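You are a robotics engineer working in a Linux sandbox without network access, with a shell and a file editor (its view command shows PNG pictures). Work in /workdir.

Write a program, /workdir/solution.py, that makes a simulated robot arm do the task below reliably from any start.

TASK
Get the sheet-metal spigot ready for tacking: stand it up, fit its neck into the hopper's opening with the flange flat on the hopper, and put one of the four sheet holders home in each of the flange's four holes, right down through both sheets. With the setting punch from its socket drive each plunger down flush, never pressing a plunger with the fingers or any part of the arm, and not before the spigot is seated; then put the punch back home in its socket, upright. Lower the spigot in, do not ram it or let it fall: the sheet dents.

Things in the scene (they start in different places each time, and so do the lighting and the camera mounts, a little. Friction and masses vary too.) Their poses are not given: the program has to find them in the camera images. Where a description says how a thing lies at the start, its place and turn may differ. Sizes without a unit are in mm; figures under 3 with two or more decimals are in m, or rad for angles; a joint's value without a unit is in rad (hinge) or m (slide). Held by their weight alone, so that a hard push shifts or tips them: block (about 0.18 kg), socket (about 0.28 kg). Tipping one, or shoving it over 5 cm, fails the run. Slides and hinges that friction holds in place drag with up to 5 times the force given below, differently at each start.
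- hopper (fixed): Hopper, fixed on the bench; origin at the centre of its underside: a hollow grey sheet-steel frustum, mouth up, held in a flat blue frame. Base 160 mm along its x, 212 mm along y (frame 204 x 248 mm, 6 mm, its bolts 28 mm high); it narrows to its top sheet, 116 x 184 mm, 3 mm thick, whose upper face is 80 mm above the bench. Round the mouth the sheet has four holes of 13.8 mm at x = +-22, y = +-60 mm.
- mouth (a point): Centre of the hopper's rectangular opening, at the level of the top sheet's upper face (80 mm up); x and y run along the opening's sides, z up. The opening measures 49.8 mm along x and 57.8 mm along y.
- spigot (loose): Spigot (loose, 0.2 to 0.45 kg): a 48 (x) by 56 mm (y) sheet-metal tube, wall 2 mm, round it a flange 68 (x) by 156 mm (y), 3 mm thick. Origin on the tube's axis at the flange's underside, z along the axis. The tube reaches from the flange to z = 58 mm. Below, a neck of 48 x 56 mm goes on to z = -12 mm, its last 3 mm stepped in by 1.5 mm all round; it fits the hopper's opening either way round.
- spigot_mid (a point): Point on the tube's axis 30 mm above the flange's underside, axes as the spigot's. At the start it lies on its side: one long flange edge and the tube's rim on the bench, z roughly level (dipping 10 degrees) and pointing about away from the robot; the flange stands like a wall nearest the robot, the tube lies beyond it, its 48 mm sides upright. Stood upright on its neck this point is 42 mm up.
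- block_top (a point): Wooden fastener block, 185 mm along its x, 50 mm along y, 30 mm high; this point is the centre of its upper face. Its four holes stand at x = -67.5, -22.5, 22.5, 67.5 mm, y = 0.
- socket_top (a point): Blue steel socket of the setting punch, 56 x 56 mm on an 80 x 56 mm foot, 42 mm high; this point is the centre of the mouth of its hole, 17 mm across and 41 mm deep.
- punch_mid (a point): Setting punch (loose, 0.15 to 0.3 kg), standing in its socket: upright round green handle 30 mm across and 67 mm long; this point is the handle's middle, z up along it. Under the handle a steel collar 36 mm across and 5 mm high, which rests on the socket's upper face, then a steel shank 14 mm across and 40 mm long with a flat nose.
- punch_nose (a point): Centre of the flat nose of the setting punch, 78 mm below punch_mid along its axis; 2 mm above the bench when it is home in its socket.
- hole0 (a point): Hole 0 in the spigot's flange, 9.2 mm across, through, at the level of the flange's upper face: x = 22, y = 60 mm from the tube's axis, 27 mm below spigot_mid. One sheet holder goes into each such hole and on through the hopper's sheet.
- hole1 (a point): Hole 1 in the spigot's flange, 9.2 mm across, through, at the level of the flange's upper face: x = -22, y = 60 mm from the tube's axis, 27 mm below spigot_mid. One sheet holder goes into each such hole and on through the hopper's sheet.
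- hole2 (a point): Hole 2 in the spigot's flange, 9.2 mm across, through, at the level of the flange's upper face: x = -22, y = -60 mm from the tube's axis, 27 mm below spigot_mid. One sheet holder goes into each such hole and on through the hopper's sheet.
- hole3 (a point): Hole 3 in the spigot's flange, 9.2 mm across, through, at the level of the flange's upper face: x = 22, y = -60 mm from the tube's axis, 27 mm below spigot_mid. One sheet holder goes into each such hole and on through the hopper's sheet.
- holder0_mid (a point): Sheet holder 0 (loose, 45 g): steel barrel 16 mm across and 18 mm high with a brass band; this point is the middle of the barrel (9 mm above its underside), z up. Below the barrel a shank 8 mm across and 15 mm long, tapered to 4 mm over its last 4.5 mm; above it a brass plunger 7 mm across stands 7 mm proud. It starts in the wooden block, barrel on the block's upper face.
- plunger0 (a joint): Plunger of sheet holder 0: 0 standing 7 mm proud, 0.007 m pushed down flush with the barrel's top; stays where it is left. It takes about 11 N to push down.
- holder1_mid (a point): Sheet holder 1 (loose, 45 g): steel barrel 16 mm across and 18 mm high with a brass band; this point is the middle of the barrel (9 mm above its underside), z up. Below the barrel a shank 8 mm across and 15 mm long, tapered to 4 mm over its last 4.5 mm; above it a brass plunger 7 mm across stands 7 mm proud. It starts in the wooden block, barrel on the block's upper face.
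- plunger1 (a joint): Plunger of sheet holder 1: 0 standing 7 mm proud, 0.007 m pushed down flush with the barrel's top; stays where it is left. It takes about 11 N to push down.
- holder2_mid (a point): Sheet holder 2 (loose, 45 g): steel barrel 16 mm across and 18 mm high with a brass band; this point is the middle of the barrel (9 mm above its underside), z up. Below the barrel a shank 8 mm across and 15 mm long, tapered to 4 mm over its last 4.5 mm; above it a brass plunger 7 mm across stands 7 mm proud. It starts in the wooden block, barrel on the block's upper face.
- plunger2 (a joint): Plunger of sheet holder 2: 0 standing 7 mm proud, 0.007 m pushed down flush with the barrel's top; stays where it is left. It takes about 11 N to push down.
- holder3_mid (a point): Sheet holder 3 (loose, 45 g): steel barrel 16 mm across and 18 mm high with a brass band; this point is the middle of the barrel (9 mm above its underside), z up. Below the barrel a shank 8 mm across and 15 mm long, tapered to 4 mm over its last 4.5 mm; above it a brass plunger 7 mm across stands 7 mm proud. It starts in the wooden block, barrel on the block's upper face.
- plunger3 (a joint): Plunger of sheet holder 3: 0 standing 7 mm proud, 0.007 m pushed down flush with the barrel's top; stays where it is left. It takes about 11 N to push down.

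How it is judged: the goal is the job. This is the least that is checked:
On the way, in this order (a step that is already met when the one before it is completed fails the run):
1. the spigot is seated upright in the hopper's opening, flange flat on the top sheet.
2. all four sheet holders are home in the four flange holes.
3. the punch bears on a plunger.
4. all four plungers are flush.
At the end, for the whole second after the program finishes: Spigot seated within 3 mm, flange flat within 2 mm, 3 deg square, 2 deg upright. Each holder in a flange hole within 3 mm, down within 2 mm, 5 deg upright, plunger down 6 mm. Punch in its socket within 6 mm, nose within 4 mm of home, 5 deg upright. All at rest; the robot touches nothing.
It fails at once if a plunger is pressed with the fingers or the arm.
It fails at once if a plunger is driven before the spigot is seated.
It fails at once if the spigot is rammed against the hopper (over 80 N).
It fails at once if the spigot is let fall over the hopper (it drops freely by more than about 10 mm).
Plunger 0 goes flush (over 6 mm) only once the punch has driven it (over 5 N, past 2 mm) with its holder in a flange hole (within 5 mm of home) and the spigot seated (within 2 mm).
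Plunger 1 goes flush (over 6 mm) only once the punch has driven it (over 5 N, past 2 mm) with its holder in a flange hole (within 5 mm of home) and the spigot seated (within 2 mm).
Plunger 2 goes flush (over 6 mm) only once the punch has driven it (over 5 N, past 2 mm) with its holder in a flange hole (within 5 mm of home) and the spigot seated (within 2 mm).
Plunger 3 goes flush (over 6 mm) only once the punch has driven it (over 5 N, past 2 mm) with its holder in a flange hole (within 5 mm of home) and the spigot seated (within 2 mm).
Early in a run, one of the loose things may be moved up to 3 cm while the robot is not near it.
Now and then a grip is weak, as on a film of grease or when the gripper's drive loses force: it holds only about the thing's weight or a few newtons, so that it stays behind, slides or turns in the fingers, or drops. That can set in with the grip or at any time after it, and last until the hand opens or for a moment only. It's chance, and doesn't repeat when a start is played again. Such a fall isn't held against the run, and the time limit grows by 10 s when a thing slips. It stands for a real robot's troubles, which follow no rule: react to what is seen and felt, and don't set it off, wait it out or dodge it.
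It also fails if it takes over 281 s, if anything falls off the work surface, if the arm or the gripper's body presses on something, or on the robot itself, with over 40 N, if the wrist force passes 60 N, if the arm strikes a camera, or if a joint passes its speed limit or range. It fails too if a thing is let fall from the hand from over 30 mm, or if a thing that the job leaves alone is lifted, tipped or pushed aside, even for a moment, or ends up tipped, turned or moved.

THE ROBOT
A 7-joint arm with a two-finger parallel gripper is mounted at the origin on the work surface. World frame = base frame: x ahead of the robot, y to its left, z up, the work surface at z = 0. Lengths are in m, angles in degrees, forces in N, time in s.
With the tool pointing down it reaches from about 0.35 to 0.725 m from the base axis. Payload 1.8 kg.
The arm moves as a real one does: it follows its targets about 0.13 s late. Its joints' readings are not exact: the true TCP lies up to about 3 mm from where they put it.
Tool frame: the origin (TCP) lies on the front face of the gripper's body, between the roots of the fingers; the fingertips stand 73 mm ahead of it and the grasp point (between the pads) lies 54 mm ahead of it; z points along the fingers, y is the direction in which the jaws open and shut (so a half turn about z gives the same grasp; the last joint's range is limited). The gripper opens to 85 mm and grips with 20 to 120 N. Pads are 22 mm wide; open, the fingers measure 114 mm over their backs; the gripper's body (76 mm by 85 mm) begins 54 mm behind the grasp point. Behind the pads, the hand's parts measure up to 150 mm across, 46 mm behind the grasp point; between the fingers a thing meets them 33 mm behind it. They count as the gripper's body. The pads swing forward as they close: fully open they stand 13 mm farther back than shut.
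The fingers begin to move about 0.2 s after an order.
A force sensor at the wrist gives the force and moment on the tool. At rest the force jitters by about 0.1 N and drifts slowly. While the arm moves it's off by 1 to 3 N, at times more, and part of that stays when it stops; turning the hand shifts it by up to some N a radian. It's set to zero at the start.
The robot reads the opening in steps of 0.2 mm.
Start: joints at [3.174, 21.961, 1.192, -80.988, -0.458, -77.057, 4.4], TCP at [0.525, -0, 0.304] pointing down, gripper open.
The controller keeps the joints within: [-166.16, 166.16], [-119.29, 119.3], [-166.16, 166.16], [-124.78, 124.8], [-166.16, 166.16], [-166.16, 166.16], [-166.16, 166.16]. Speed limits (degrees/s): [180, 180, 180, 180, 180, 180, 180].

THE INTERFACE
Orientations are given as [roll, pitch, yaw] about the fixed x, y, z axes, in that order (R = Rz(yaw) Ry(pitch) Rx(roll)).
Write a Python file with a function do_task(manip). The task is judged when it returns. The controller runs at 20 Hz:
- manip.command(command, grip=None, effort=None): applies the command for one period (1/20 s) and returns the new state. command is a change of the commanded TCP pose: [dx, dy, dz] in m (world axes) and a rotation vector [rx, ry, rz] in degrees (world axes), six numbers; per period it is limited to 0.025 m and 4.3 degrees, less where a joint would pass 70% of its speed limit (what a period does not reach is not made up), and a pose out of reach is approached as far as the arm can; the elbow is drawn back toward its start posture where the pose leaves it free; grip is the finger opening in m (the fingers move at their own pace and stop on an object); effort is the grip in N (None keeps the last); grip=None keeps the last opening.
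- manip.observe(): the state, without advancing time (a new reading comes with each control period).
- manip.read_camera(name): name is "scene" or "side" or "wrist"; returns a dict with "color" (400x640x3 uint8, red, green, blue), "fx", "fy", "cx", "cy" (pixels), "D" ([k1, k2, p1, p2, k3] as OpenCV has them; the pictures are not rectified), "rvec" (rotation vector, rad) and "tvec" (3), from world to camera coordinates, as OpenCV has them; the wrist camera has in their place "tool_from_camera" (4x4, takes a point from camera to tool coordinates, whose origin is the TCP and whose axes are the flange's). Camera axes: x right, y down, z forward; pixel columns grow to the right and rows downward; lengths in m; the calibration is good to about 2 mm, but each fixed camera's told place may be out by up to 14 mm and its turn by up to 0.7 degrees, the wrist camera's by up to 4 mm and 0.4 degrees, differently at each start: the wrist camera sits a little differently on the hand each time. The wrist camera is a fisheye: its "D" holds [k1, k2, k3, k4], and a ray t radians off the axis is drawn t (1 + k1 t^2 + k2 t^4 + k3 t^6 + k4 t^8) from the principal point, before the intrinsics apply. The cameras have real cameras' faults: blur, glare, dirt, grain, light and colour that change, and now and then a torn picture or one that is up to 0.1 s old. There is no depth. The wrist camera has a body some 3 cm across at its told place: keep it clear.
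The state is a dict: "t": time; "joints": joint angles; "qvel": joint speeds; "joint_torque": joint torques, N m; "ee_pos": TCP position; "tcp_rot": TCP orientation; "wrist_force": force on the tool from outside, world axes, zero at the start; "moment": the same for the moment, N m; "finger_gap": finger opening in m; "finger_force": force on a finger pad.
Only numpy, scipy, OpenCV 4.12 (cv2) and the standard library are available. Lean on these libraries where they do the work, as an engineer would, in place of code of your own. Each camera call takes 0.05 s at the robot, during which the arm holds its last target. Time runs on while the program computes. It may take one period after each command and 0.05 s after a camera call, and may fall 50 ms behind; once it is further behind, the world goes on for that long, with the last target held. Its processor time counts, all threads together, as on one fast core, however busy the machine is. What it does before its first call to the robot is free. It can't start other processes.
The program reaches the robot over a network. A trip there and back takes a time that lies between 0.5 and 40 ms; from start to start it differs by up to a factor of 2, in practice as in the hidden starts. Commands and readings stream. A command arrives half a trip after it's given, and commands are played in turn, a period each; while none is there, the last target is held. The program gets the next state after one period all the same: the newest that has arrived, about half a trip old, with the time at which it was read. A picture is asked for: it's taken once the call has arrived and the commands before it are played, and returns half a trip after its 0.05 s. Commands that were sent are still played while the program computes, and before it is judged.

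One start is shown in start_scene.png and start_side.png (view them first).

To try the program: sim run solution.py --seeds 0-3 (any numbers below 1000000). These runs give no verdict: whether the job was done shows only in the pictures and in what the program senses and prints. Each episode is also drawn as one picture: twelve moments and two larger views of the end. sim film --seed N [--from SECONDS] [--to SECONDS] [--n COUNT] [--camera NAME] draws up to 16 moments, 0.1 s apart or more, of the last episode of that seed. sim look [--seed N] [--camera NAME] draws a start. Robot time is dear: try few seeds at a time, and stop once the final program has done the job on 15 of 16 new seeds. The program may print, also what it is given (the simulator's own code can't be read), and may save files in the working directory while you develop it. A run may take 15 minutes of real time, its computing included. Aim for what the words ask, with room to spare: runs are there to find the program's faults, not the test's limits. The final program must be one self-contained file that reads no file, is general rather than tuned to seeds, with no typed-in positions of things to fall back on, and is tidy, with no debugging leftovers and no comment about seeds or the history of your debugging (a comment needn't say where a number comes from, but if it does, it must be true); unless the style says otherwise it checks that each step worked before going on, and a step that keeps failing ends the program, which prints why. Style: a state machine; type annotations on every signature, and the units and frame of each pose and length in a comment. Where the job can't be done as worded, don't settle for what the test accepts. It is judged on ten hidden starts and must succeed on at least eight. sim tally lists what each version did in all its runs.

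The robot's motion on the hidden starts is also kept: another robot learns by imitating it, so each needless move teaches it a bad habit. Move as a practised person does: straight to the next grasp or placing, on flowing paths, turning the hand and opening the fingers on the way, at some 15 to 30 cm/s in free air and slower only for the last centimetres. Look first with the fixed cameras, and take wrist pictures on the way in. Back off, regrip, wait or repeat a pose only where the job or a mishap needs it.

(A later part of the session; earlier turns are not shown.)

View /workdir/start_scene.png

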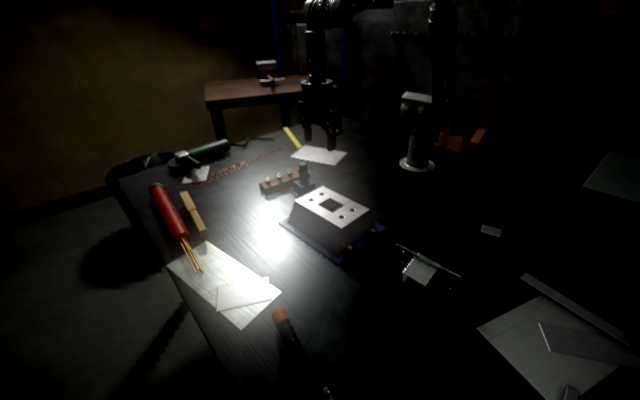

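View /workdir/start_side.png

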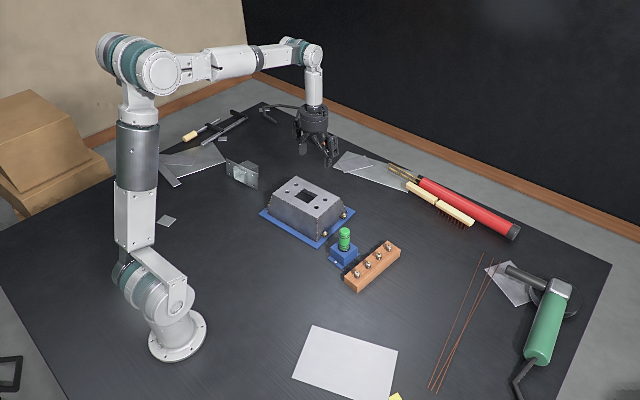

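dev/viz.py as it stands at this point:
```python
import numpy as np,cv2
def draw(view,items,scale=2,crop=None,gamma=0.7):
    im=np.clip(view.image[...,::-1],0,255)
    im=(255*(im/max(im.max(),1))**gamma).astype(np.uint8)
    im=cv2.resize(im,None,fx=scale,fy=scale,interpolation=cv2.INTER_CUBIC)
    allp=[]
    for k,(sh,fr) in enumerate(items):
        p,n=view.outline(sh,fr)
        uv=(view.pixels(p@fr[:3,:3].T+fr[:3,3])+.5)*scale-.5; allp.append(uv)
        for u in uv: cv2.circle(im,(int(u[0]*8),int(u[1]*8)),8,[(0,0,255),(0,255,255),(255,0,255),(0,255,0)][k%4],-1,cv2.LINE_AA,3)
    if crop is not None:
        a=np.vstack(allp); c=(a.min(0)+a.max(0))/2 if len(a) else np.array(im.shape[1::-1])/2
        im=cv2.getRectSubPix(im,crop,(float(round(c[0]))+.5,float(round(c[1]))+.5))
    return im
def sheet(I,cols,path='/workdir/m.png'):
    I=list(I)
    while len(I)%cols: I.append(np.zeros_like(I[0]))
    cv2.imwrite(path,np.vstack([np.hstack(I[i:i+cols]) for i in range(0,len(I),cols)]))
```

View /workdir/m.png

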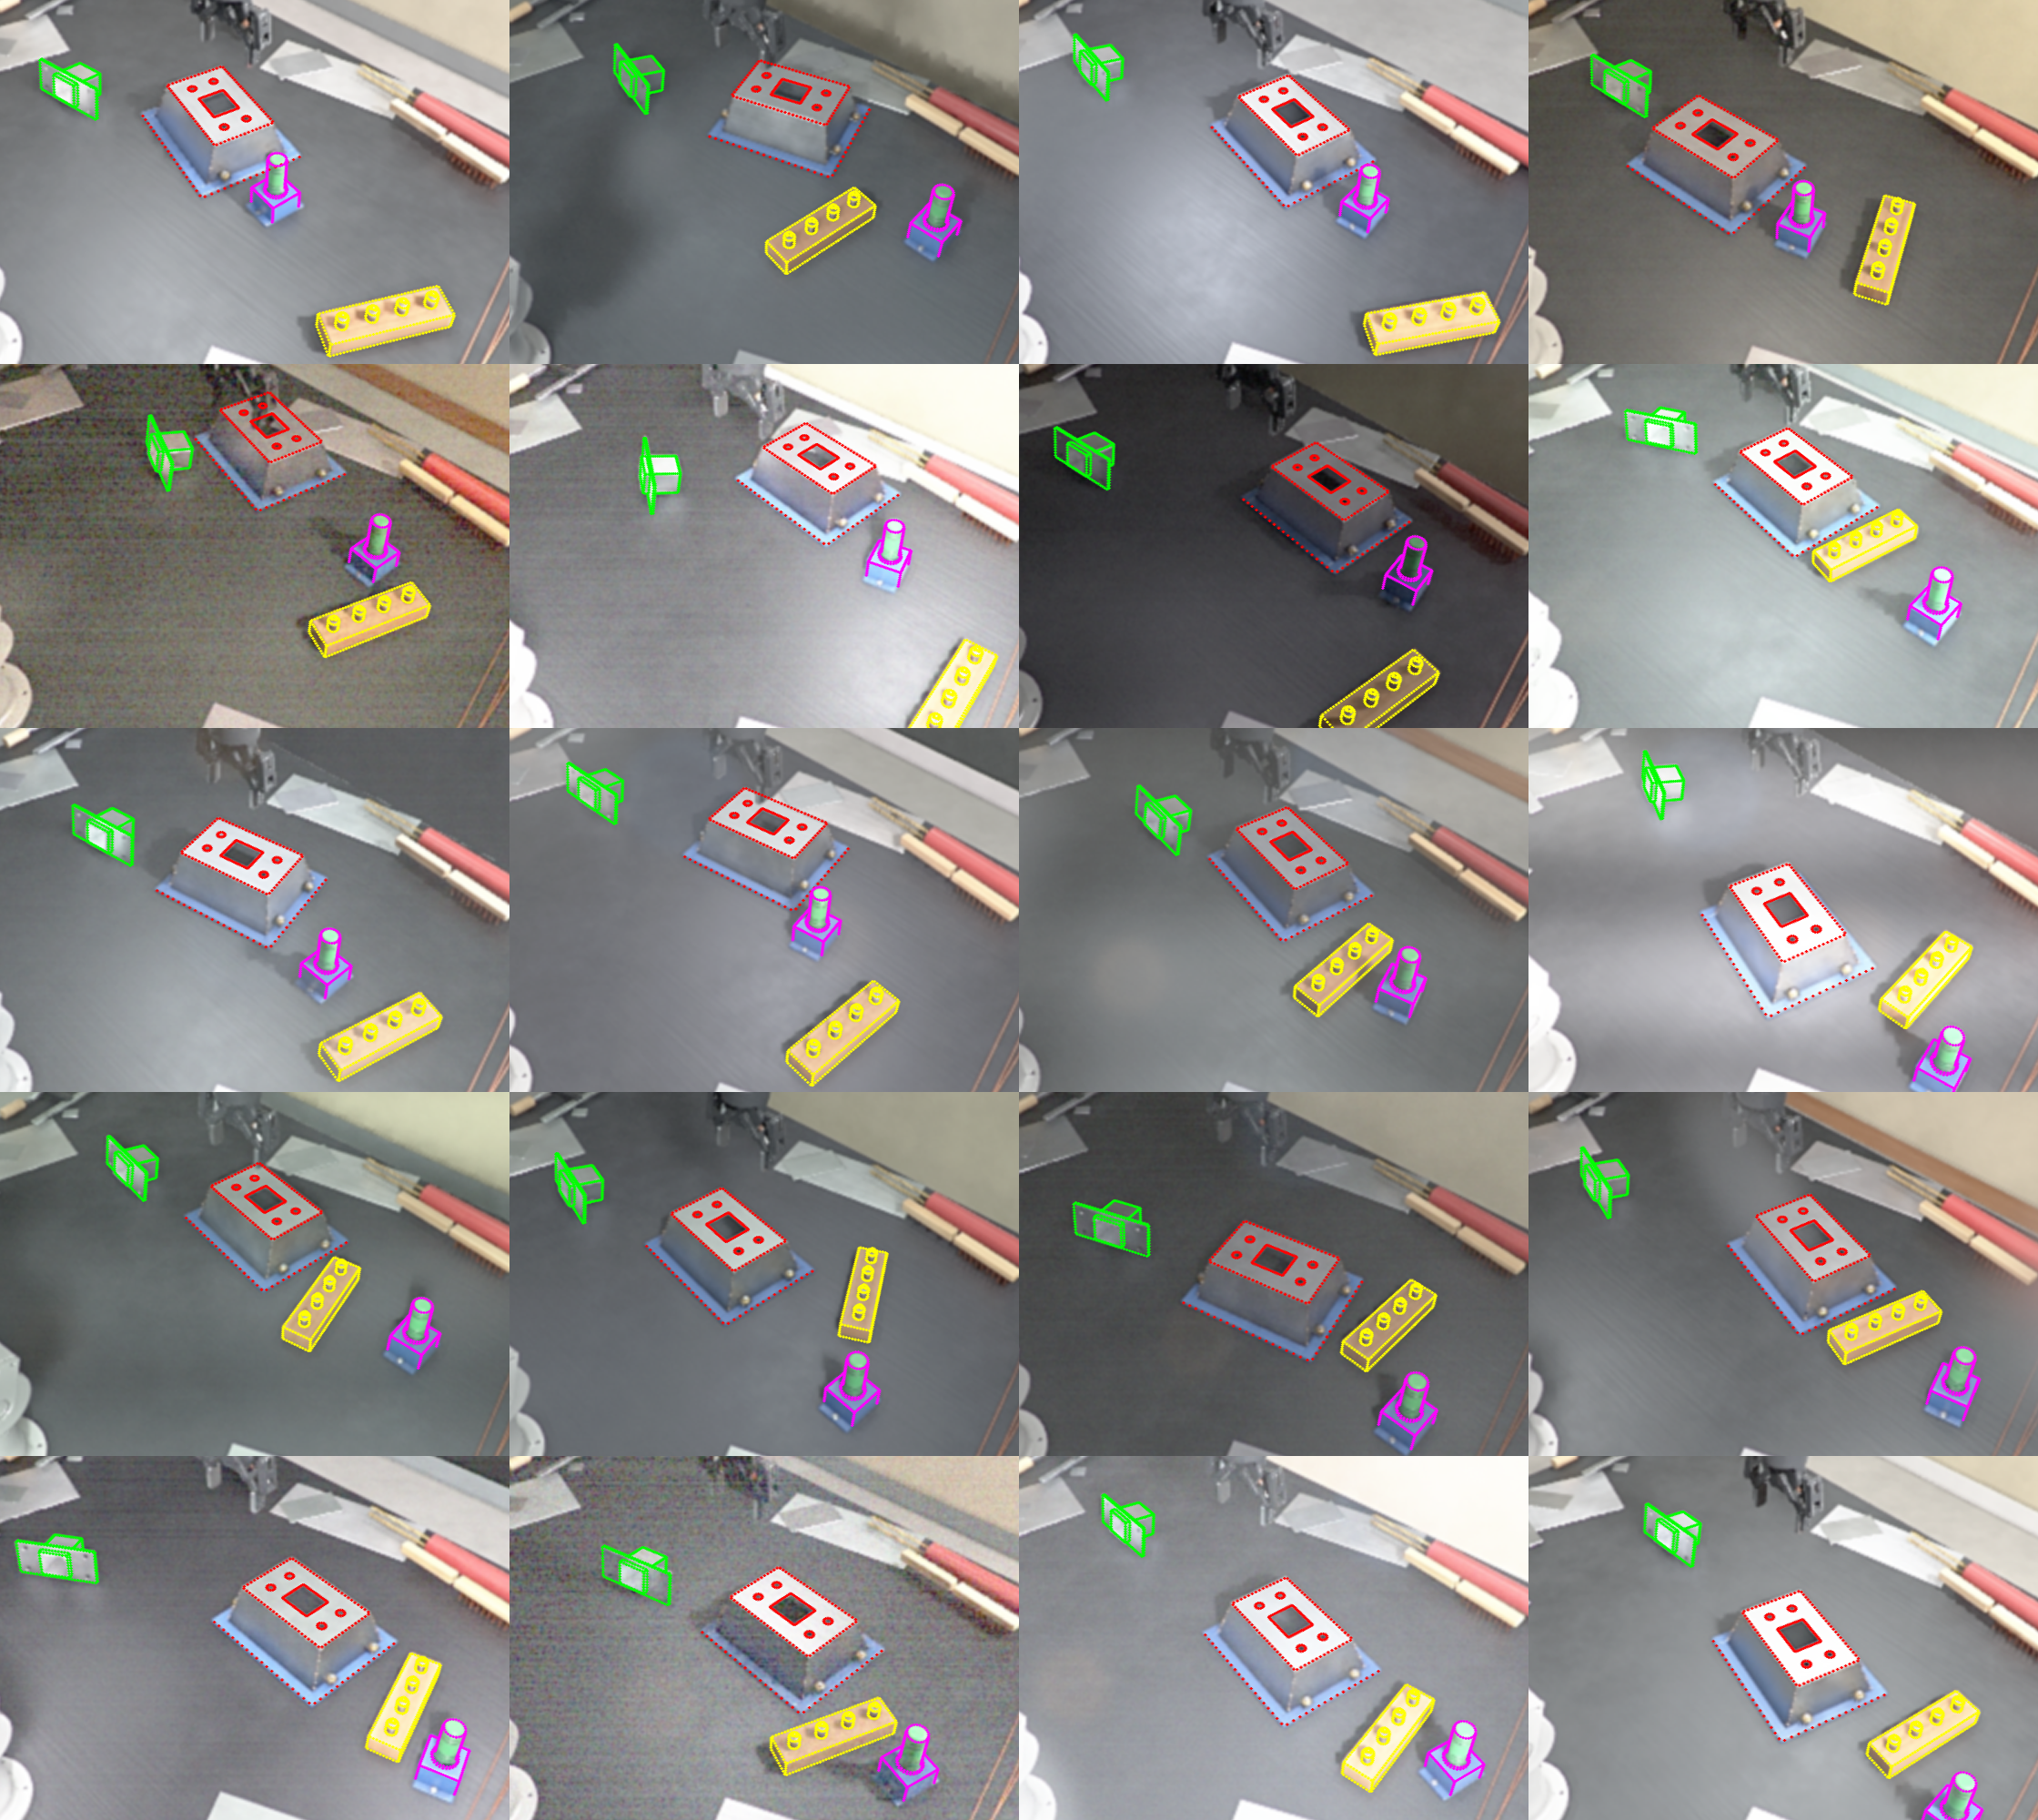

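```bash
cd /workdir; cat > dev/probe2.py <<'E'
import sys,pickle; sys.path.insert(0,'/workdir/dev')
from part1 import *
def tool(s): return pose(s['ee_pos'],Rotation.from_euler('xyz',s['tcp_rot'],degrees=True).as_matrix())
DOWN=np.diag([1.,-1,-1])
def do_task(m):
    d=m.read_camera('side')
    v=Lens(d).view(d['color'],np.linalg.inv(pose(d['tvec'],turn(d['rvec']))))
    h=find_by_colour(v,hopper_shape(),.08,np.pi,.014).frame
    out={'log':[],'pics':[],'h':h}
    cur=[pose((.525,0,.304),DOWN)]
    def step(T,**k):
        c=np.r_[T[:3,3]-cur[0][:3,3],turn_vector(T[:3,:3]@cur[0][:3,:3].T)/DEG]; cur[0]=T
        s=m.command(list(c),**k); out['log'].append((T,s)); return s
    def go(p,yaw,n,lin=False,**k):
        A=cur[0];rv=turn_vector(about_z(yaw*DEG)@DOWN@A[:3,:3].T)
        for i in range(1,n+1):
            u=i/n
            if not lin: u=u**3*(10-15*u+6*u*u)
            step(pose(A[:3,3]+u*(p-A[:3,3]),turn(rv*u)@A[:3,:3]),**k)
        for i in range(10): step(cur[0])
        out['pics'].append((m.read_camera('wrist'),m.observe(),cur[0]))
    c=h[:3,3]+(0,0,.14)
    go(c+(-.01,0,0),0,25,grip=0.0)
    for dlt in ((0,.01,0),(0,0,0),(0,-.01,0),(0,0,0),(.01,0,0),(0,0,0),(-.01,0,0),(0,0,0)): go(c+(-.01,0,0)+np.array(dlt),0,14,True)
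    go(c+(-.01,0,0.06),0,14);go(c+(-.01,0,-0.03),0,18)
    go(c,-45,25);go(c,-90,25);go(c+(0,.06,-.02),-90,15);go(c+(0,-.06,-.02),-90,20);go(c+(0,-.3,0.03),-90,35);go(c+(0,-.06,-.02),-90,35)
    p=apply(h,(0,-.06,0));go(p+(0,0,.073+.012),-90,20)
    f0=m.observe()['wrist_force'][2];out['i0']=len(out['log'])
    for i in range(80):
        s=step(shifted(cur[0],(0,0,-.0004)))
        if s['wrist_force'][2]-f0>15: break
    for i in range(15): step(cur[0])
    for i in range(20): step(shifted(cur[0],(0,0,.0004)))
    pickle.dump(out,open('/workdir/dev/data/probe2.pkl','wb'))
E
sim run dev/probe2.py --seeds 8
cat > dev/t2.py <<'E'
import sys,pickle,time; sys.path.insert(0,'/workdir/dev')
from probe2 import *; from viz import *
np.set_printoptions(precision=2,suppress=True,linewidth=170)
o=pickle.load(open('dev/data/probe2.pkl','rb'));H=hopper_shape();I=[]
for d,s,T in o['pics']:
    t=time.process_time()
    v=Lens(d).view(d['color'],tool(s)@d['tool_from_camera']);v.blockers=[(hand_shape(s['finger_gap']),tool(s)@pose((0,0,.054)))]
    f=locate(v,H,o['h'],.035,.06,freedom_of((10,10,5),(1,1,8)))
    print('%.2f'%(time.process_time()-t),'track',(tool(s)-T)[:3,3]/MM,turn_vector(tool(s)[:3,:3]@T[:3,:3].T)/DEG,'hop',f.frame[:3,3]/MM,turn_vector(f.frame[:3,:3])/DEG,round(f.match,2),f.count)
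    I.append(draw(v,[(H,f.frame)],1)[::,80:720])
sheet(I[:1]+I[9:17],3)
for T,s in o['log'][25:130]+o['log'][o['i0']:]: print('%.2f'%s['t'],(T-o['h'])[:3,3]/MM,(tool(s)-T)[:3,3]/MM,turn_vector(tool(s)[:3,:3]@T[:3,:3].T)/DEG,s['wrist_force'])
E
python3 dev/t2.py
```

View /workdir/m.png

```text
seed 8: ran (32.85 s)
  peaks (forces smoothed over 0.04 s; joint_speed as a share of its limit): {'wrist_N': 19.29, 'joint_speed': 0.34}
seed 8 drawn, picture: /workdir/pics/film_22_8.png
1 run
0.16 track [ 0.04  0.   -0.07] [-0.01 -0.01  0.01] hop [557.76  21.46  79.  ] [-0.07  0.19  9.88] 0.94 190
0.06 track [-0.01  0.3  -0.12] [-0.01 -0.    0.04] hop [557.76  21.49  79.15] [-0.19  0.18  9.87] 0.93 191
0.06 track [-0.07 -1.66 -0.28] [-0.01  0.02 -0.16] hop [557.79  21.34  79.06] [-0.11  0.2   9.88] 0.94 190
0.06 track [-0.33 -1.56 -0.46] [-0.01  0.05 -0.16] hop [557.79  21.32  78.95] [-0.04  0.18  9.86] 0.94 189
0.06 track [-0.09  1.14 -0.55] [0.01 0.06 0.12] hop [557.76  21.51  79.01] [-0.1   0.19  9.87] 0.93 190
0.06 track [ 0.01  0.   -0.1 ] [-0. -0.  0.] hop [557.84  21.43  79.13] [-0.03  0.23  9.87] 0.9 189
0.06 track [ 0.02  0.04 -0.12] [-0.    0.    0.01] hop [557.75  21.43  79.02] [-0.09  0.19  9.87] 0.93 190
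0.06 track [ 0.01 -0.   -0.11] [-0.  0.  0.] hop [557.76  21.4   79.09] [-0.06  0.01  9.86] 0.93 178
0.06 track [-0.   -0.04 -0.12] [0. 0. 0.] hop [557.75  21.44  78.98] [-0.08  0.19  9.86] 0.95 190
0.06 track [-0.01  0.01 -0.24] [0.   0.02 0.  ] hop [557.88  21.06  79.16] [-0.1   0.2   9.86] 0.96 210
0.06 track [0.07 0.04 0.03] [-0.01 -0.01  0.01] hop [557.73  21.62  79.17] [-0.12 -0.1   9.86] 0.91 161
0.06 track [ 0.24  0.07 -0.99] [-0.02  0.1  -0.04] hop [558.18  22.05  79.44] [-0.04  0.08  9.88] 0.88 136
0.06 track [ 1.33  0.21 -0.57] [-0.03 -0.02  0.03] hop [558.62  22.34  78.46] [-0.12  0.26  9.84] 0.97 120
0.06 track [ 0.01 -0.12 -1.41] [-0.04  0.13 -0.  ] hop [558.4   22.66  78.37] [-0.2 -0.   9.9] 0.9 132
0.06 track [ 0.24  0.57 -0.14] [ 0.01 -0.    0.09] hop [558.76  22.03  78.91] [-0.12  0.15  9.76] 0.94 54
0.04 track [ 0.63 -0.03 -0.34] [-0.   -0.02  0.05] hop [533.75  10.47  79.94] [-0.    0.   11.53] 0.0 0
0.06 track [ 0.13  0.51 -0.05] [ 0.02 -0.01  0.03] hop [558.65  22.69  78.62] [-0.18  0.13  9.81] 0.95 52
0.06 track [ 0.04  0.26 -0.14] [0.   0.   0.03] hop [558.85  22.35  78.98] [-0.13  0.21  9.82] 0.77 45
1.36 [-10.   0. 140.] [-0.16 -0.71  0.69] [-0.    0.01 -0.07] [ 0.47  0.2  -0.05]
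1.41 [-10.   0. 140.] [-0.05 -0.75  0.32] [-0.   -0.   -0.07] [-0.02  0.22  0.03]
1.46 [-10.   0. 140.] [ 0.02 -0.77  0.18] [-0.02 -0.01 -0.06] [-0.04 -0.01  0.01]
1.51 [-10.   0. 140.] [ 0.05 -0.62  0.11] [-0.01 -0.02 -0.05] [ 0.1  -0.03  0.18]
1.56 [-10.   0. 140.] [ 0.05 -0.44  0.07] [-0.   -0.02 -0.04] [0.   0.14 0.13]
1.61 [-10.   0. 140.] [ 0.06 -0.34  0.04] [-0.01 -0.02 -0.03] [0.04 0.17 0.11]
1.66 [-10.   0. 140.] [ 0.06 -0.26  0.02] [-0.01 -0.02 -0.02] [-0.    0.18  0.06]
1.71 [-10.   0. 140.] [ 0.05 -0.16 -0.01] [-0.01 -0.01 -0.01] [0.05 0.17 0.21]
1.76 [-10.   0. 140.] [ 0.04 -0.08 -0.03] [-0.01 -0.01 -0.  ] [0.09 0.41 0.22]
1.81 [-10.   0. 140.] [ 0.05 -0.04 -0.05] [-0.01 -0.01  0.01] [0.07 0.25 0.21]
1.92 [-10.     0.71 140.  ] [ 0.04 -0.67 -0.08] [-0.01 -0.01  0.01] [0.3  0.23 0.17]
1.97 [-10.     1.43 140.  ] [ 0.04 -1.37 -0.08] [-0.02 -0.    0.03] [0.09 0.15 0.22]
2.02 [-10.     2.14 140.  ] [ 0.04 -1.9  -0.08] [-0.02 -0.   -0.01] [ 0.07  0.24 -0.04]
2.07 [-10.     2.86 140.  ] [ 0.04 -2.33 -0.09] [-0.02 -0.   -0.04] [0.01 0.09 0.11]
2.12 [-10.     3.57 140.  ] [ 0.04 -2.65 -0.08] [-0.02 -0.01 -0.06] [0.07 0.23 0.06]
2.17 [-10.     4.29 140.  ] [ 0.03 -2.83 -0.09] [-0.02 -0.   -0.08] [ 0.35 -0.03  0.09]
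2.22 [-10.   5. 140.] [ 0.03 -2.92 -0.08] [-0.02 -0.01 -0.09] [0.18 0.05 0.21]
2.27 [-10.     5.71 140.  ] [ 0.03 -2.87 -0.09] [-0.02 -0.   -0.09] [ 0.2   0.17 -0.19]
2.32 [-10.     6.43 140.  ] [ 0.01 -2.72 -0.09] [-0.   -0.   -0.09] [0.22 0.21 0.21]
2.37 [-10.     7.14 140.  ] [ 0.   -2.65 -0.1 ] [-0.01 -0.   -0.08] [0.33 0.2  0.06]
2.42 [-10.     7.86 140.  ] [ 0.   -2.65 -0.09] [-0.01 -0.   -0.08] [ 0.38  0.06 -0.07]
2.47 [-10.     8.57 140.  ] [-0.01 -2.61 -0.09] [-0.01 -0.   -0.08] [ 0.15 -0.07 -0.06]
2.52 [-10.     9.29 140.  ] [-0.02 -2.57 -0.09] [-0.01 -0.   -0.08] [ 0.24 -0.02 -0.12]
2.57 [-10.  10. 140.] [-0.03 -2.62 -0.09] [-0.02 -0.   -0.08] [ 0.02  0.   -0.16]
2.62 [-10.  10. 140.] [-0.03 -2.   -0.07] [-0.04 -0.01 -0.08] [ 0.12 -0.13 -0.1 ]
2.67 [-10.  10. 140.] [-0.04 -1.34 -0.08] [-0.03 -0.01 -0.08] [ 0.14 -0.2  -0.08]
2.72 [-10.  10. 140.] [-0.05 -0.81 -0.09] [-0.03 -0.01 -0.06] [-0.09  0.17 -0.01]
2.77 [-10.  10. 140.] [-0.04 -0.44 -0.07] [-0.04 -0.01 -0.02] [-0.18 -0.18  0.13]
2.82 [-10.  10. 140.] [-0.05 -0.04 -0.11] [-0.01 -0.   -0.01] [ 0.25 -0.17  0.06]
2.87 [-10.  10. 140.] [-0.03  0.14 -0.1 ] [-0.02 -0.01  0.02] [ 0.08 -0.05 -0.03]
2.92 [-10.  10. 140.] [-0.02  0.21 -0.11] [-0.02 -0.01  0.02] [ 0.27 -0.02  0.05]
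2.97 [-10.  10. 140.] [-0.02  0.24 -0.11] [-0.02 -0.01  0.03] [ 0.21 -0.1  -0.21]
3.02 [-10.  10. 140.] [-0.02  0.25 -0.11] [-0.02 -0.01  0.03] [-0.   -0.14  0.05]
3.07 [-10.  10. 140.] [-0.02  0.28 -0.12] [-0.02 -0.    0.04] [ 0.03 -0.11 -0.01]
3.18 [-10.     9.29 140.  ] [-0.01  1.01 -0.11] [-0.02 -0.01  0.04] [ 0.09 -0.1   0.09]
3.23 [-10.     8.57 140.  ] [-0.01  1.73 -0.12] [-0.01 -0.    0.04] [0.07 0.04 0.01]
3.28 [-10.     7.86 140.  ] [-0.01  2.45 -0.11] [-0.01 -0.01  0.04] [ 0.16 -0.09  0.01]
3.33 [-10.     7.14 140.  ] [-0.02  3.11 -0.13] [-0.   -0.    0.09] [ 0.23  0.05 -0.06]
3.38 [-10.     6.43 140.  ] [-0.    3.62 -0.12] [ 0.01 -0.01  0.14] [ 0.18  0.12 -0.04]
3.43 [-10.     5.71 140.  ] [-0.03  3.66 -0.16] [0.02 0.   0.14] [-0.53  0.39  0.12]
3.48 [-10.   5. 140.] [ 0.05  3.24 -0.08] [-0.04 -0.01  0.16] [-0.12  0.19  0.08]
3.53 [-10.     4.29 140.  ] [ 0.06  3.1  -0.12] [-0.02 -0.01  0.14] [ 0.12  0.36 -0.14]
3.58 [-10.     3.57 140.  ] [ 0.07  3.05 -0.11] [-0.01 -0.01  0.13] [-0.04  0.07  0.2 ]
3.63 [-10.     2.86 140.  ] [ 0.07  2.91 -0.11] [-0.02 -0.01  0.13] [-0.11  0.27  0.26]
3.68 [-10.     2.14 140.  ] [ 0.08  2.84 -0.11] [-0.02 -0.01  0.13] [0.29 0.34 0.05]
3.73 [-10.     1.43 140.  ] [ 0.08  2.89 -0.12] [ 0.   -0.    0.13] [0.27 0.19 0.18]
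3.78 [-10.     0.71 140.  ] [ 0.05  2.96 -0.2 ] [0.03 0.   0.11] [0.4  0.29 0.15]
3.83 [-10.  -0. 140.] [ 0.04  2.76 -0.29] [0.01 0.01 0.1 ] [0.55 0.22 0.05]
3.88 [-10.  -0. 140.] [ 0.01  1.8  -0.3 ] [0.   0.02 0.07] [ 0.36 -0.14  0.  ]
3.93 [-10.  -0. 140.] [-0.01  0.88 -0.3 ] [-0.01  0.02  0.05] [ 0.37  0.1  -0.15]
3.98 [-10.  -0. 140.] [-0.04  0.16 -0.29] [-0.    0.02 -0.  ] [ 0.18  0.38 -0.05]
4.03 [-10.  -0. 140.] [-0.04 -0.47 -0.29] [-0.01  0.02 -0.05] [-0.02  0.37  0.18]
4.08 [-10.  -0. 140.] [-0.05 -0.96 -0.28] [-0.01  0.02 -0.1 ] [-0.08  0.32  0.01]
4.13 [-10.  -0. 140.] [-0.06 -1.32 -0.29] [-0.    0.02 -0.13] [-0.08  0.22 -0.15]
4.18 [-10.  -0. 140.] [-0.07 -1.58 -0.28] [-0.01  0.02 -0.16] [ 0.02  0.19 -0.06]
4.23 [-10.  -0. 140.] [-0.07 -1.71 -0.28] [-0.01  0.02 -0.17] [-0.13  0.27 -0.11]
4.28 [-10.  -0. 140.] [-0.07 -1.71 -0.28] [-0.    0.02 -0.17] [ 0.17  0.28 -0.05]
4.33 [-10.  -0. 140.] [-0.08 -1.64 -0.29] [ 0.01  0.02 -0.18] [ 0.12  0.4  -0.22]
4.45 [-10.    -0.71 140.  ] [-0.08 -0.77 -0.28] [-0.    0.02 -0.15] [0.2  0.18 0.05]
4.50 [-10.    -1.43 140.  ] [-0.08  0.22 -0.3 ] [ 0.02  0.02 -0.12] [ 0.22  0.12 -0.02]
4.55 [-10.    -2.14 140.  ] [-0.08  1.05 -0.29] [ 0.01  0.02 -0.06] [-0.03  0.31  0.07]
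4.60 [-10.    -2.86 140.  ] [-0.08  1.79 -0.29] [ 0.02  0.02 -0.01] [-0.01  0.29  0.2 ]
4.65 [-10.    -3.57 140.  ] [-0.1   2.34 -0.28] [0.   0.02 0.05] [-0.01  0.26  0.11]
4.70 [-10.    -4.29 140.  ] [-0.11  2.81 -0.25] [-0.01  0.02  0.1 ] [0.04 0.43 0.11]
4.75 [-10.  -5. 140.] [-0.15  3.25 -0.28] [0.02 0.02 0.12] [ 0.14  0.44 -0.12]
4.80 [-10.    -5.71 140.  ] [-0.14  3.46 -0.25] [-0.    0.02  0.16] [ 0.16  0.43 -0.1 ]
4.85 [-10.    -6.43 140.  ] [-0.16  3.6  -0.26] [0.   0.02 0.17] [0.26 0.44 0.25]
4.90 [-10.    -7.14 140.  ] [-0.18  3.65 -0.26] [0.01 0.02 0.17] [0.27 0.46 0.12]
4.95 [-10.    -7.86 140.  ] [-0.18  3.51 -0.24] [-0.01  0.02  0.17] [-0.02  0.48  0.01]
5.00 [-10.    -8.57 140.  ] [-0.21  3.34 -0.25] [0.01 0.02 0.14] [-0.14  0.3  -0.05]
5.05 [-10.    -9.29 140.  ] [-0.22  2.99 -0.23] [-0.01  0.02  0.12] [-0.16  0.25  0.16]
5.10 [-10. -10. 140.] [-0.24  2.64 -0.22] [-0.02  0.02  0.09] [-0.07  0.24  0.02]
5.15 [-10. -10. 140.] [-0.26  1.71 -0.22] [-0.01  0.02  0.06] [ 0.24 -0.13  0.06]
5.20 [-10. -10. 140.] [-0.28  0.87 -0.24] [-0.02  0.02  0.03] [0.08 0.25 0.25]
5.25 [-10. -10. 140.] [-0.3   0.17 -0.38] [-0.02  0.04 -0.  ] [ 0.12  0.27 -0.06]
5.30 [-10. -10. 140.] [-0.32 -0.36 -0.45] [ 0.    0.05 -0.06] [ 0.02  0.16 -0.02]
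5.35 [-10. -10. 140.] [-0.3  -0.89 -0.45] [-0.02  0.04 -0.08] [-0.08 -0.03 -0.08]
5.40 [-10. -10. 140.] [-0.32 -1.19 -0.47] [-0.    0.05 -0.13] [-0.07  0.02 -0.07]
5.45 [-10. -10. 140.] [-0.32 -1.47 -0.46] [-0.02  0.05 -0.14] [0.1  0.13 0.14]
5.50 [-10. -10. 140.] [-0.33 -1.57 -0.46] [-0.01  0.05 -0.16] [0.15 0.15 0.05]
5.55 [-10. -10. 140.] [-0.33 -1.56 -0.47] [-0.01  0.05 -0.16] [0.22 0.31 0.16]
5.60 [-10. -10. 140.] [-0.33 -1.52 -0.47] [ 0.    0.05 -0.17] [0.1  0.33 0.12]
5.72 [-10.    -9.29 140.  ] [-0.32 -2.28 -0.47] [-0.01  0.05 -0.16] [0.1  0.28 0.05]
5.77 [-10.    -8.57 140.  ] [-0.32 -2.95 -0.46] [-0.01  0.05 -0.16] [ 0.07  0.18 -0.06]
5.82 [-10.    -7.86 140.  ] [-0.32 -3.5  -0.46] [-0.02  0.05 -0.13] [ 0.16  0.27 -0.06]
5.87 [-10.    -7.14 140.  ] [-0.27 -3.74 -0.42] [-0.06  0.04 -0.11] [ 0.12 -0.09  0.2 ]
5.92 [-10.    -6.43 140.  ] [-0.3  -3.29 -0.48] [ 0.01  0.04 -0.13] [-0.04  0.03  0.28]
5.97 [-10.    -5.71 140.  ] [-0.29 -3.01 -0.49] [ 0.01  0.05 -0.11] [ 0.12 -0.16  0.05]
6.02 [-10.  -5. 140.] [-0.24 -2.94 -0.45] [-0.01  0.04 -0.09] [ 0.27 -0.16  0.28]
6.07 [-10.    -4.29 140.  ] [-0.31 -2.79 -0.49] [ 0.    0.06 -0.1 ] [-0.27 -0.23 -0.17]
6.12 [-10.    -3.57 140.  ] [-0.3  -2.73 -0.46] [-0.    0.06 -0.09] [ 0.26 -0.12  0.14]
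6.17 [-10.    -2.86 140.  ] [-0.28 -2.73 -0.47] [-0.01  0.06 -0.09] [ 0.37 -0.05  0.01]
6.22 [-10.    -2.14 140.  ] [-0.26 -2.56 -0.48] [ 0.    0.06 -0.08] [-0.26  0.02  0.03]
6.27 [-10.    -1.43 140.  ] [-0.23 -2.26 -0.53] [ 0.03  0.06 -0.07] [-0.14  0.19  0.07]
6.32 [-10.    -0.71 140.  ] [-0.18 -2.1  -0.52] [ 0.03  0.06 -0.04] [ 0.41  0.44 -0.05]
6.37 [-10.  -0. 140.] [-0.15 -2.08 -0.53] [ 0.01  0.06 -0.03] [ 0.3   0.26 -0.08]
6.42 [-10.  -0. 140.] [-0.12 -1.35 -0.53] [ 0.    0.06 -0.02] [ 0.14 -0.08  0.11]
6.47 [-10.  -0. 140.] [-0.11 -0.59 -0.55] [ 0.02  0.06 -0.01] [0.04 0.2  0.22]
6.52 [-10.  -0. 140.] [-0.1  -0.01 -0.55] [0.01 0.06 0.02] [ 0.3  -0.14  0.11]
6.57 [-10.  -0. 140.] [-0.09  0.44 -0.54] [0.   0.06 0.06] [ 0.26 -0.09  0.04]
6.62 [-10.  -0. 140.] [-0.09  0.81 -0.55] [0.01 0.06 0.08] [0.18 0.33 0.02]
6.67 [-10.  -0. 140.] [-0.08  1.02 -0.54] [0.   0.06 0.11] [ 0.17 -0.07  0.07]
6.72 [-10.  -0. 140.] [-0.08  1.12 -0.54] [0.   0.06 0.12] [ 0.17 -0.08  0.03]
6.77 [-10.  -0. 140.] [-0.09  1.13 -0.54] [0.   0.06 0.12] [ 0.15  0.04 -0.03]
6.82 [-10.  -0. 140.] [-0.07  1.03 -0.53] [-0.01  0.06  0.12] [ 0.16 -0.16 -0.02]
27.48 [ 10.23 -59.12  84.6 ] [0.01 0.24 0.24] [0.01 0.01 0.02] [-0.79  4.54  0.11]
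27.53 [ 10.23 -59.12  84.2 ] [0.   0.05 0.64] [-0.02  0.01  0.02] [-0.77  4.54  0.2 ]
27.58 [ 10.23 -59.12  83.8 ] [ 0.11 -0.08  0.92] [-0.02 -0.01  0.  ] [-0.71  4.32  0.14]
27.63 [ 10.23 -59.12  83.4 ] [ 0.23 -0.11  1.09] [-0.02 -0.03 -0.01] [-0.72  4.47  0.31]
27.68 [ 10.23 -59.12  83.  ] [ 0.17 -0.16  1.07] [-0.02 -0.03 -0.01] [-0.7   4.57  0.32]
27.73 [ 10.23 -59.12  82.6 ] [ 0.08 -0.21  1.02] [-0.03 -0.01 -0.02] [-0.86  4.36 -0.05]
27.78 [ 10.23 -59.12  82.2 ] [ 0.06 -0.25  1.02] [-0.04 -0.01 -0.01] [-0.65  4.36  0.16]
27.83 [ 10.23 -59.12  81.8 ] [ 0.05 -0.16  1.01] [-0.03 -0.01 -0.01] [-0.66  4.54  0.09]
27.88 [ 10.23 -59.12  81.4 ] [ 0.05 -0.1   1.01] [-0.03 -0.   -0.01] [-0.81  4.42  0.28]
27.93 [ 10.23 -59.12  81.  ] [ 0.05 -0.07  1.01] [-0.03 -0.    0.  ] [-0.9   4.36  0.33]
27.98 [ 10.23 -59.12  80.6 ] [ 0.04 -0.04  1.  ] [-0.02 -0.    0.  ] [-0.84  4.32  0.38]
28.03 [ 10.23 -59.12  80.2 ] [ 0.03 -0.01  1.  ] [-0.01 -0.    0.  ] [-0.74  4.53  0.07]
28.08 [ 10.23 -59.12  79.8 ] [ 0.03 -0.01  1.  ] [-0.01 -0.    0.01] [-0.78  4.29  0.15]
28.13 [ 10.23 -59.12  79.4 ] [ 0.02 -0.01  1.  ] [-0.01  0.    0.01] [-0.86  4.42  0.16]
28.18 [ 10.23 -59.12  79.  ] [ 0.02 -0.01  1.  ] [-0.01  0.    0.01] [-0.81  4.28  0.18]
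28.23 [ 10.23 -59.12  78.6 ] [ 0.02 -0.01  1.  ] [-0.01  0.    0.  ] [-1.    4.33  0.09]
28.28 [ 10.23 -59.12  78.2 ] [ 0.02 -0.01  1.  ] [-0.01  0.    0.  ] [-0.88  4.37  0.02]
28.33 [ 10.23 -59.12  77.8 ] [ 0.01 -0.01  1.  ] [-0.  0.  0.] [-0.81  4.38 -0.03]
28.38 [ 10.23 -59.12  77.4 ] [ 0.01 -0.01  1.  ] [-0.  0.  0.] [-0.9  4.4  0.1]
28.43 [ 10.23 -59.12  77.  ] [ 0.01 -0.01  1.  ] [-0.  0.  0.] [-0.77  4.44  0.02]
28.48 [ 10.23 -59.12  76.6 ] [ 0.01 -0.01  1.  ] [-0.  0.  0.] [-0.65  4.42  0.1 ]
28.53 [ 10.23 -59.12  76.2 ] [ 0.01 -0.01  1.  ] [-0.  0.  0.] [-0.53  4.32 -0.05]
28.58 [ 10.23 -59.12  75.8 ] [ 0.01 -0.01  1.  ] [-0.  0.  0.] [-0.67  4.35 -0.01]
28.63 [ 10.23 -59.12  75.4 ] [ 0.01 -0.01  1.  ] [-0.  0.  0.] [-0.74  4.43  0.24]
28.68 [ 10.23 -59.12  75.  ] [ 0.01 -0.01  1.  ] [-0.  0.  0.] [-0.77  4.47  0.2 ]
28.73 [ 10.23 -59.12  74.6 ] [ 0.01 -0.01  1.  ] [-0.  0.  0.] [-0.82  4.31  0.05]
28.78 [ 10.23 -59.12  74.2 ] [ 0.01 -0.    0.99] [0. 0. 0.] [-1.    4.43  0.18]
28.83 [ 10.23 -59.12  73.8 ] [ 0.01 -0.01  1.  ] [0. 0. 0.] [-0.83  4.46  0.28]
28.88 [ 10.23 -59.12  73.4 ] [ 0.01 -0.    1.  ] [0. 0. 0.] [-0.61  4.26  0.11]
28.93 [ 10.23 -59.12  73.  ] [ 0.01 -0.01  1.  ] [0. 0. 0.] [-0.49  4.36  0.27]
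28.98 [ 10.23 -59.12  72.6 ] [ 0.01 -0.    1.  ] [0. 0. 0.] [-0.64  4.56  0.16]
29.03 [ 10.23 -59.12  72.2 ] [ 0.01 -0.    1.  ] [0. 0. 0.] [-0.35  4.36  0.21]
29.08 [ 10.23 -59.12  71.8 ] [ 0.01 -0.    1.  ] [0. 0. 0.] [-0.71  4.43  0.11]
29.13 [ 10.23 -59.12  71.4 ] [ 0.01 -0.    1.  ] [0. 0. 0.] [-0.83  4.48  0.18]
29.18 [ 10.23 -59.12  71.  ] [ 0.01 -0.    1.  ] [0. 0. 0.] [-0.66  4.59  0.15]
29.23 [ 10.23 -59.12  70.6 ] [ 0.01 -0.    1.  ] [0. 0. 0.] [-0.73  4.47  0.19]
29.28 [ 10.23 -59.12  70.2 ] [ 0.01 -0.    1.  ] [0. 0. 0.] [-0.65  4.33  0.19]
29.33 [ 10.23 -59.12  69.8 ] [ 0.1  -0.02  1.37] [-0.01 -0.01  0.02] [-0.72  4.76  3.22]
29.38 [ 10.23 -59.12  69.4 ] [ 0.11 -0.01  1.76] [-0.02 -0.    0.03] [-1.    4.7   3.85]
29.43 [ 10.23 -59.12  69.  ] [ 0.12 -0.    2.14] [-0.04  0.01  0.04] [-0.78  4.81  4.68]
29.48 [ 10.23 -59.12  68.6 ] [0.13 0.   2.52] [-0.04  0.01  0.04] [-1.16  5.01  7.12]
29.53 [ 10.23 -59.12  68.2 ] [ 0.11 -0.    2.91] [-0.04 -0.    0.03] [-1.63  5.23  8.5 ]
29.58 [ 10.23 -59.12  67.8 ] [0.1  0.   3.29] [-0.04 -0.01  0.03] [-2.08  5.37  9.92]
29.63 [ 10.23 -59.12  67.4 ] [0.09 0.   3.68] [-0.04 -0.02  0.03] [-2.59  5.6  11.42]
29.68 [ 10.23 -59.12  67.  ] [0.09 0.01 4.07] [-0.05 -0.03  0.03] [-3.09  5.52 13.01]
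29.73 [ 10.23 -59.12  66.6 ] [0.08 0.01 4.45] [-0.05 -0.04  0.03] [-3.59  5.85 14.34]
29.78 [ 10.23 -59.12  66.2 ] [0.08 0.02 4.84] [-0.05 -0.04  0.03] [-4.1   5.98 15.67]
29.83 [ 10.23 -59.12  66.2 ] [0.07 0.02 4.83] [-0.06 -0.05  0.03] [-4.67  6.15 17.16]
29.88 [ 10.23 -59.12  66.2 ] [0.06 0.02 4.82] [-0.06 -0.06  0.03] [-5.02  6.24 18.18]
29.93 [ 10.23 -59.12  66.2 ] [0.06 0.02 4.81] [-0.06 -0.06  0.03] [-5.12  6.32 18.56]
29.98 [ 10.23 -59.12  66.2 ] [0.06 0.02 4.81] [-0.06 -0.07  0.03] [-5.28  6.21 18.6 ]
30.03 [ 10.23 -59.12  66.2 ] [0.05 0.03 4.81] [-0.06 -0.07  0.03] [-5.28  6.24 18.7 ]
30.08 [ 10.23 -59.12  66.2 ] [0.05 0.03 4.81] [-0.07 -0.07  0.03] [-5.38  6.28 18.69]
30.13 [ 10.23 -59.12  66.2 ] [0.05 0.03 4.81] [-0.07 -0.07  0.03] [-5.22  6.29 18.65]
30.18 [ 10.23 -59.12  66.2 ] [0.05 0.03 4.81] [-0.07 -0.07  0.03] [-5.32  6.37 18.71]
30.23 [ 10.23 -59.12  66.2 ] [0.05 0.03 4.81] [-0.07 -0.07  0.03] [-5.37  6.23 18.74]
30.28 [ 10.23 -59.12  66.2 ] [0.05 0.03 4.81] [-0.07 -0.07  0.03] [-5.39  6.33 18.56]
30.33 [ 10.23 -59.12  66.2 ] [0.05 0.03 4.81] [-0.07 -0.07  0.03] [-5.24  6.3  18.64]
30.38 [ 10.23 -59.12  66.2 ] [0.05 0.03 4.81] [-0.07 -0.07  0.03] [-5.29  6.28 18.67]
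30.43 [ 10.23 -59.12  66.2 ] [0.05 0.03 4.81] [-0.07 -0.07  0.03] [-5.27  6.28 18.7 ]
30.48 [ 10.23 -59.12  66.2 ] [0.05 0.03 4.81] [-0.07 -0.07  0.03] [-5.19  6.25 18.63]
30.53 [ 10.23 -59.12  66.2 ] [0.05 0.03 4.81] [-0.07 -0.07  0.04] [-5.24  6.28 18.67]
30.58 [ 10.23 -59.12  66.6 ] [0.05 0.03 4.41] [-0.07 -0.08  0.04] [-5.22  6.28 18.58]
30.63 [ 10.23 -59.12  67.  ] [0.04 0.03 4.01] [-0.07 -0.08  0.04] [-5.21  6.27 18.54]
30.68 [ 10.23 -59.12  67.4 ] [0.04 0.03 3.61] [-0.07 -0.08  0.04] [-5.25  6.29 18.57]
30.73 [ 10.23 -59.12  67.8 ] [0.04 0.03 3.21] [-0.07 -0.08  0.04] [-5.13  6.32 18.45]
30.78 [ 10.23 -59.12  68.2 ] [0.04 0.03 2.81] [-0.07 -0.08  0.04] [-5.14  6.38 18.52]
30.83 [ 10.23 -59.12  68.6 ] [0.04 0.03 2.41] [-0.07 -0.08  0.04] [-5.13  6.23 18.48]
30.88 [ 10.23 -59.12  69.  ] [0.04 0.03 2.02] [-0.07 -0.07  0.04] [-4.54  6.26 18.  ]
30.93 [ 10.23 -59.12  69.4 ] [0.04 0.04 1.62] [-0.07 -0.07  0.04] [-3.7   6.15 17.59]
30.98 [ 10.23 -59.12  69.8 ] [0.03 0.04 1.22] [-0.07 -0.06  0.04] [-3.09  6.07 17.1 ]
31.03 [ 10.23 -59.12  70.2 ] [0.03 0.04 0.82] [-0.08 -0.05  0.04] [-2.52  6.13 16.81]
31.08 [ 10.23 -59.12  70.6 ] [0.03 0.04 0.42] [-0.08 -0.05  0.04] [-1.79  5.96 16.27]
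31.13 [ 10.23 -59.12  71.  ] [0.02 0.05 0.03] [-0.08 -0.04  0.04] [-0.98  5.96 15.8 ]
31.18 [ 10.23 -59.12  71.4 ] [ 0.04  0.05 -0.36] [-0.08 -0.03  0.04] [-0.54  5.78 14.35]
31.23 [ 10.23 -59.12  71.8 ] [ 0.05  0.05 -0.75] [-0.08 -0.02  0.04] [-0.7   5.79 13.63]
31.28 [ 10.23 -59.12  72.2 ] [ 0.06  0.04 -1.15] [-0.08 -0.02  0.04] [-0.62  5.73 13.17]
31.33 [ 10.23 -59.12  72.6 ] [ 0.07  0.04 -1.54] [-0.07 -0.01  0.03] [-0.6   5.51 12.58]
31.38 [ 10.23 -59.12  73.  ] [ 0.08  0.04 -1.93] [-0.07 -0.01  0.03] [-0.53  5.46 12.05]
31.43 [ 10.23 -59.12  73.4 ] [ 0.08  0.04 -2.32] [-0.07 -0.01  0.03] [-0.56  5.32 10.67]
31.48 [ 10.23 -59.12  73.8 ] [ 0.07  0.03 -2.71] [-0.07 -0.02  0.03] [-0.65  5.22  9.76]
31.53 [ 10.23 -59.12  74.2 ] [ 0.07  0.03 -3.1 ] [-0.07 -0.02  0.03] [-0.2   5.27  8.79]
```

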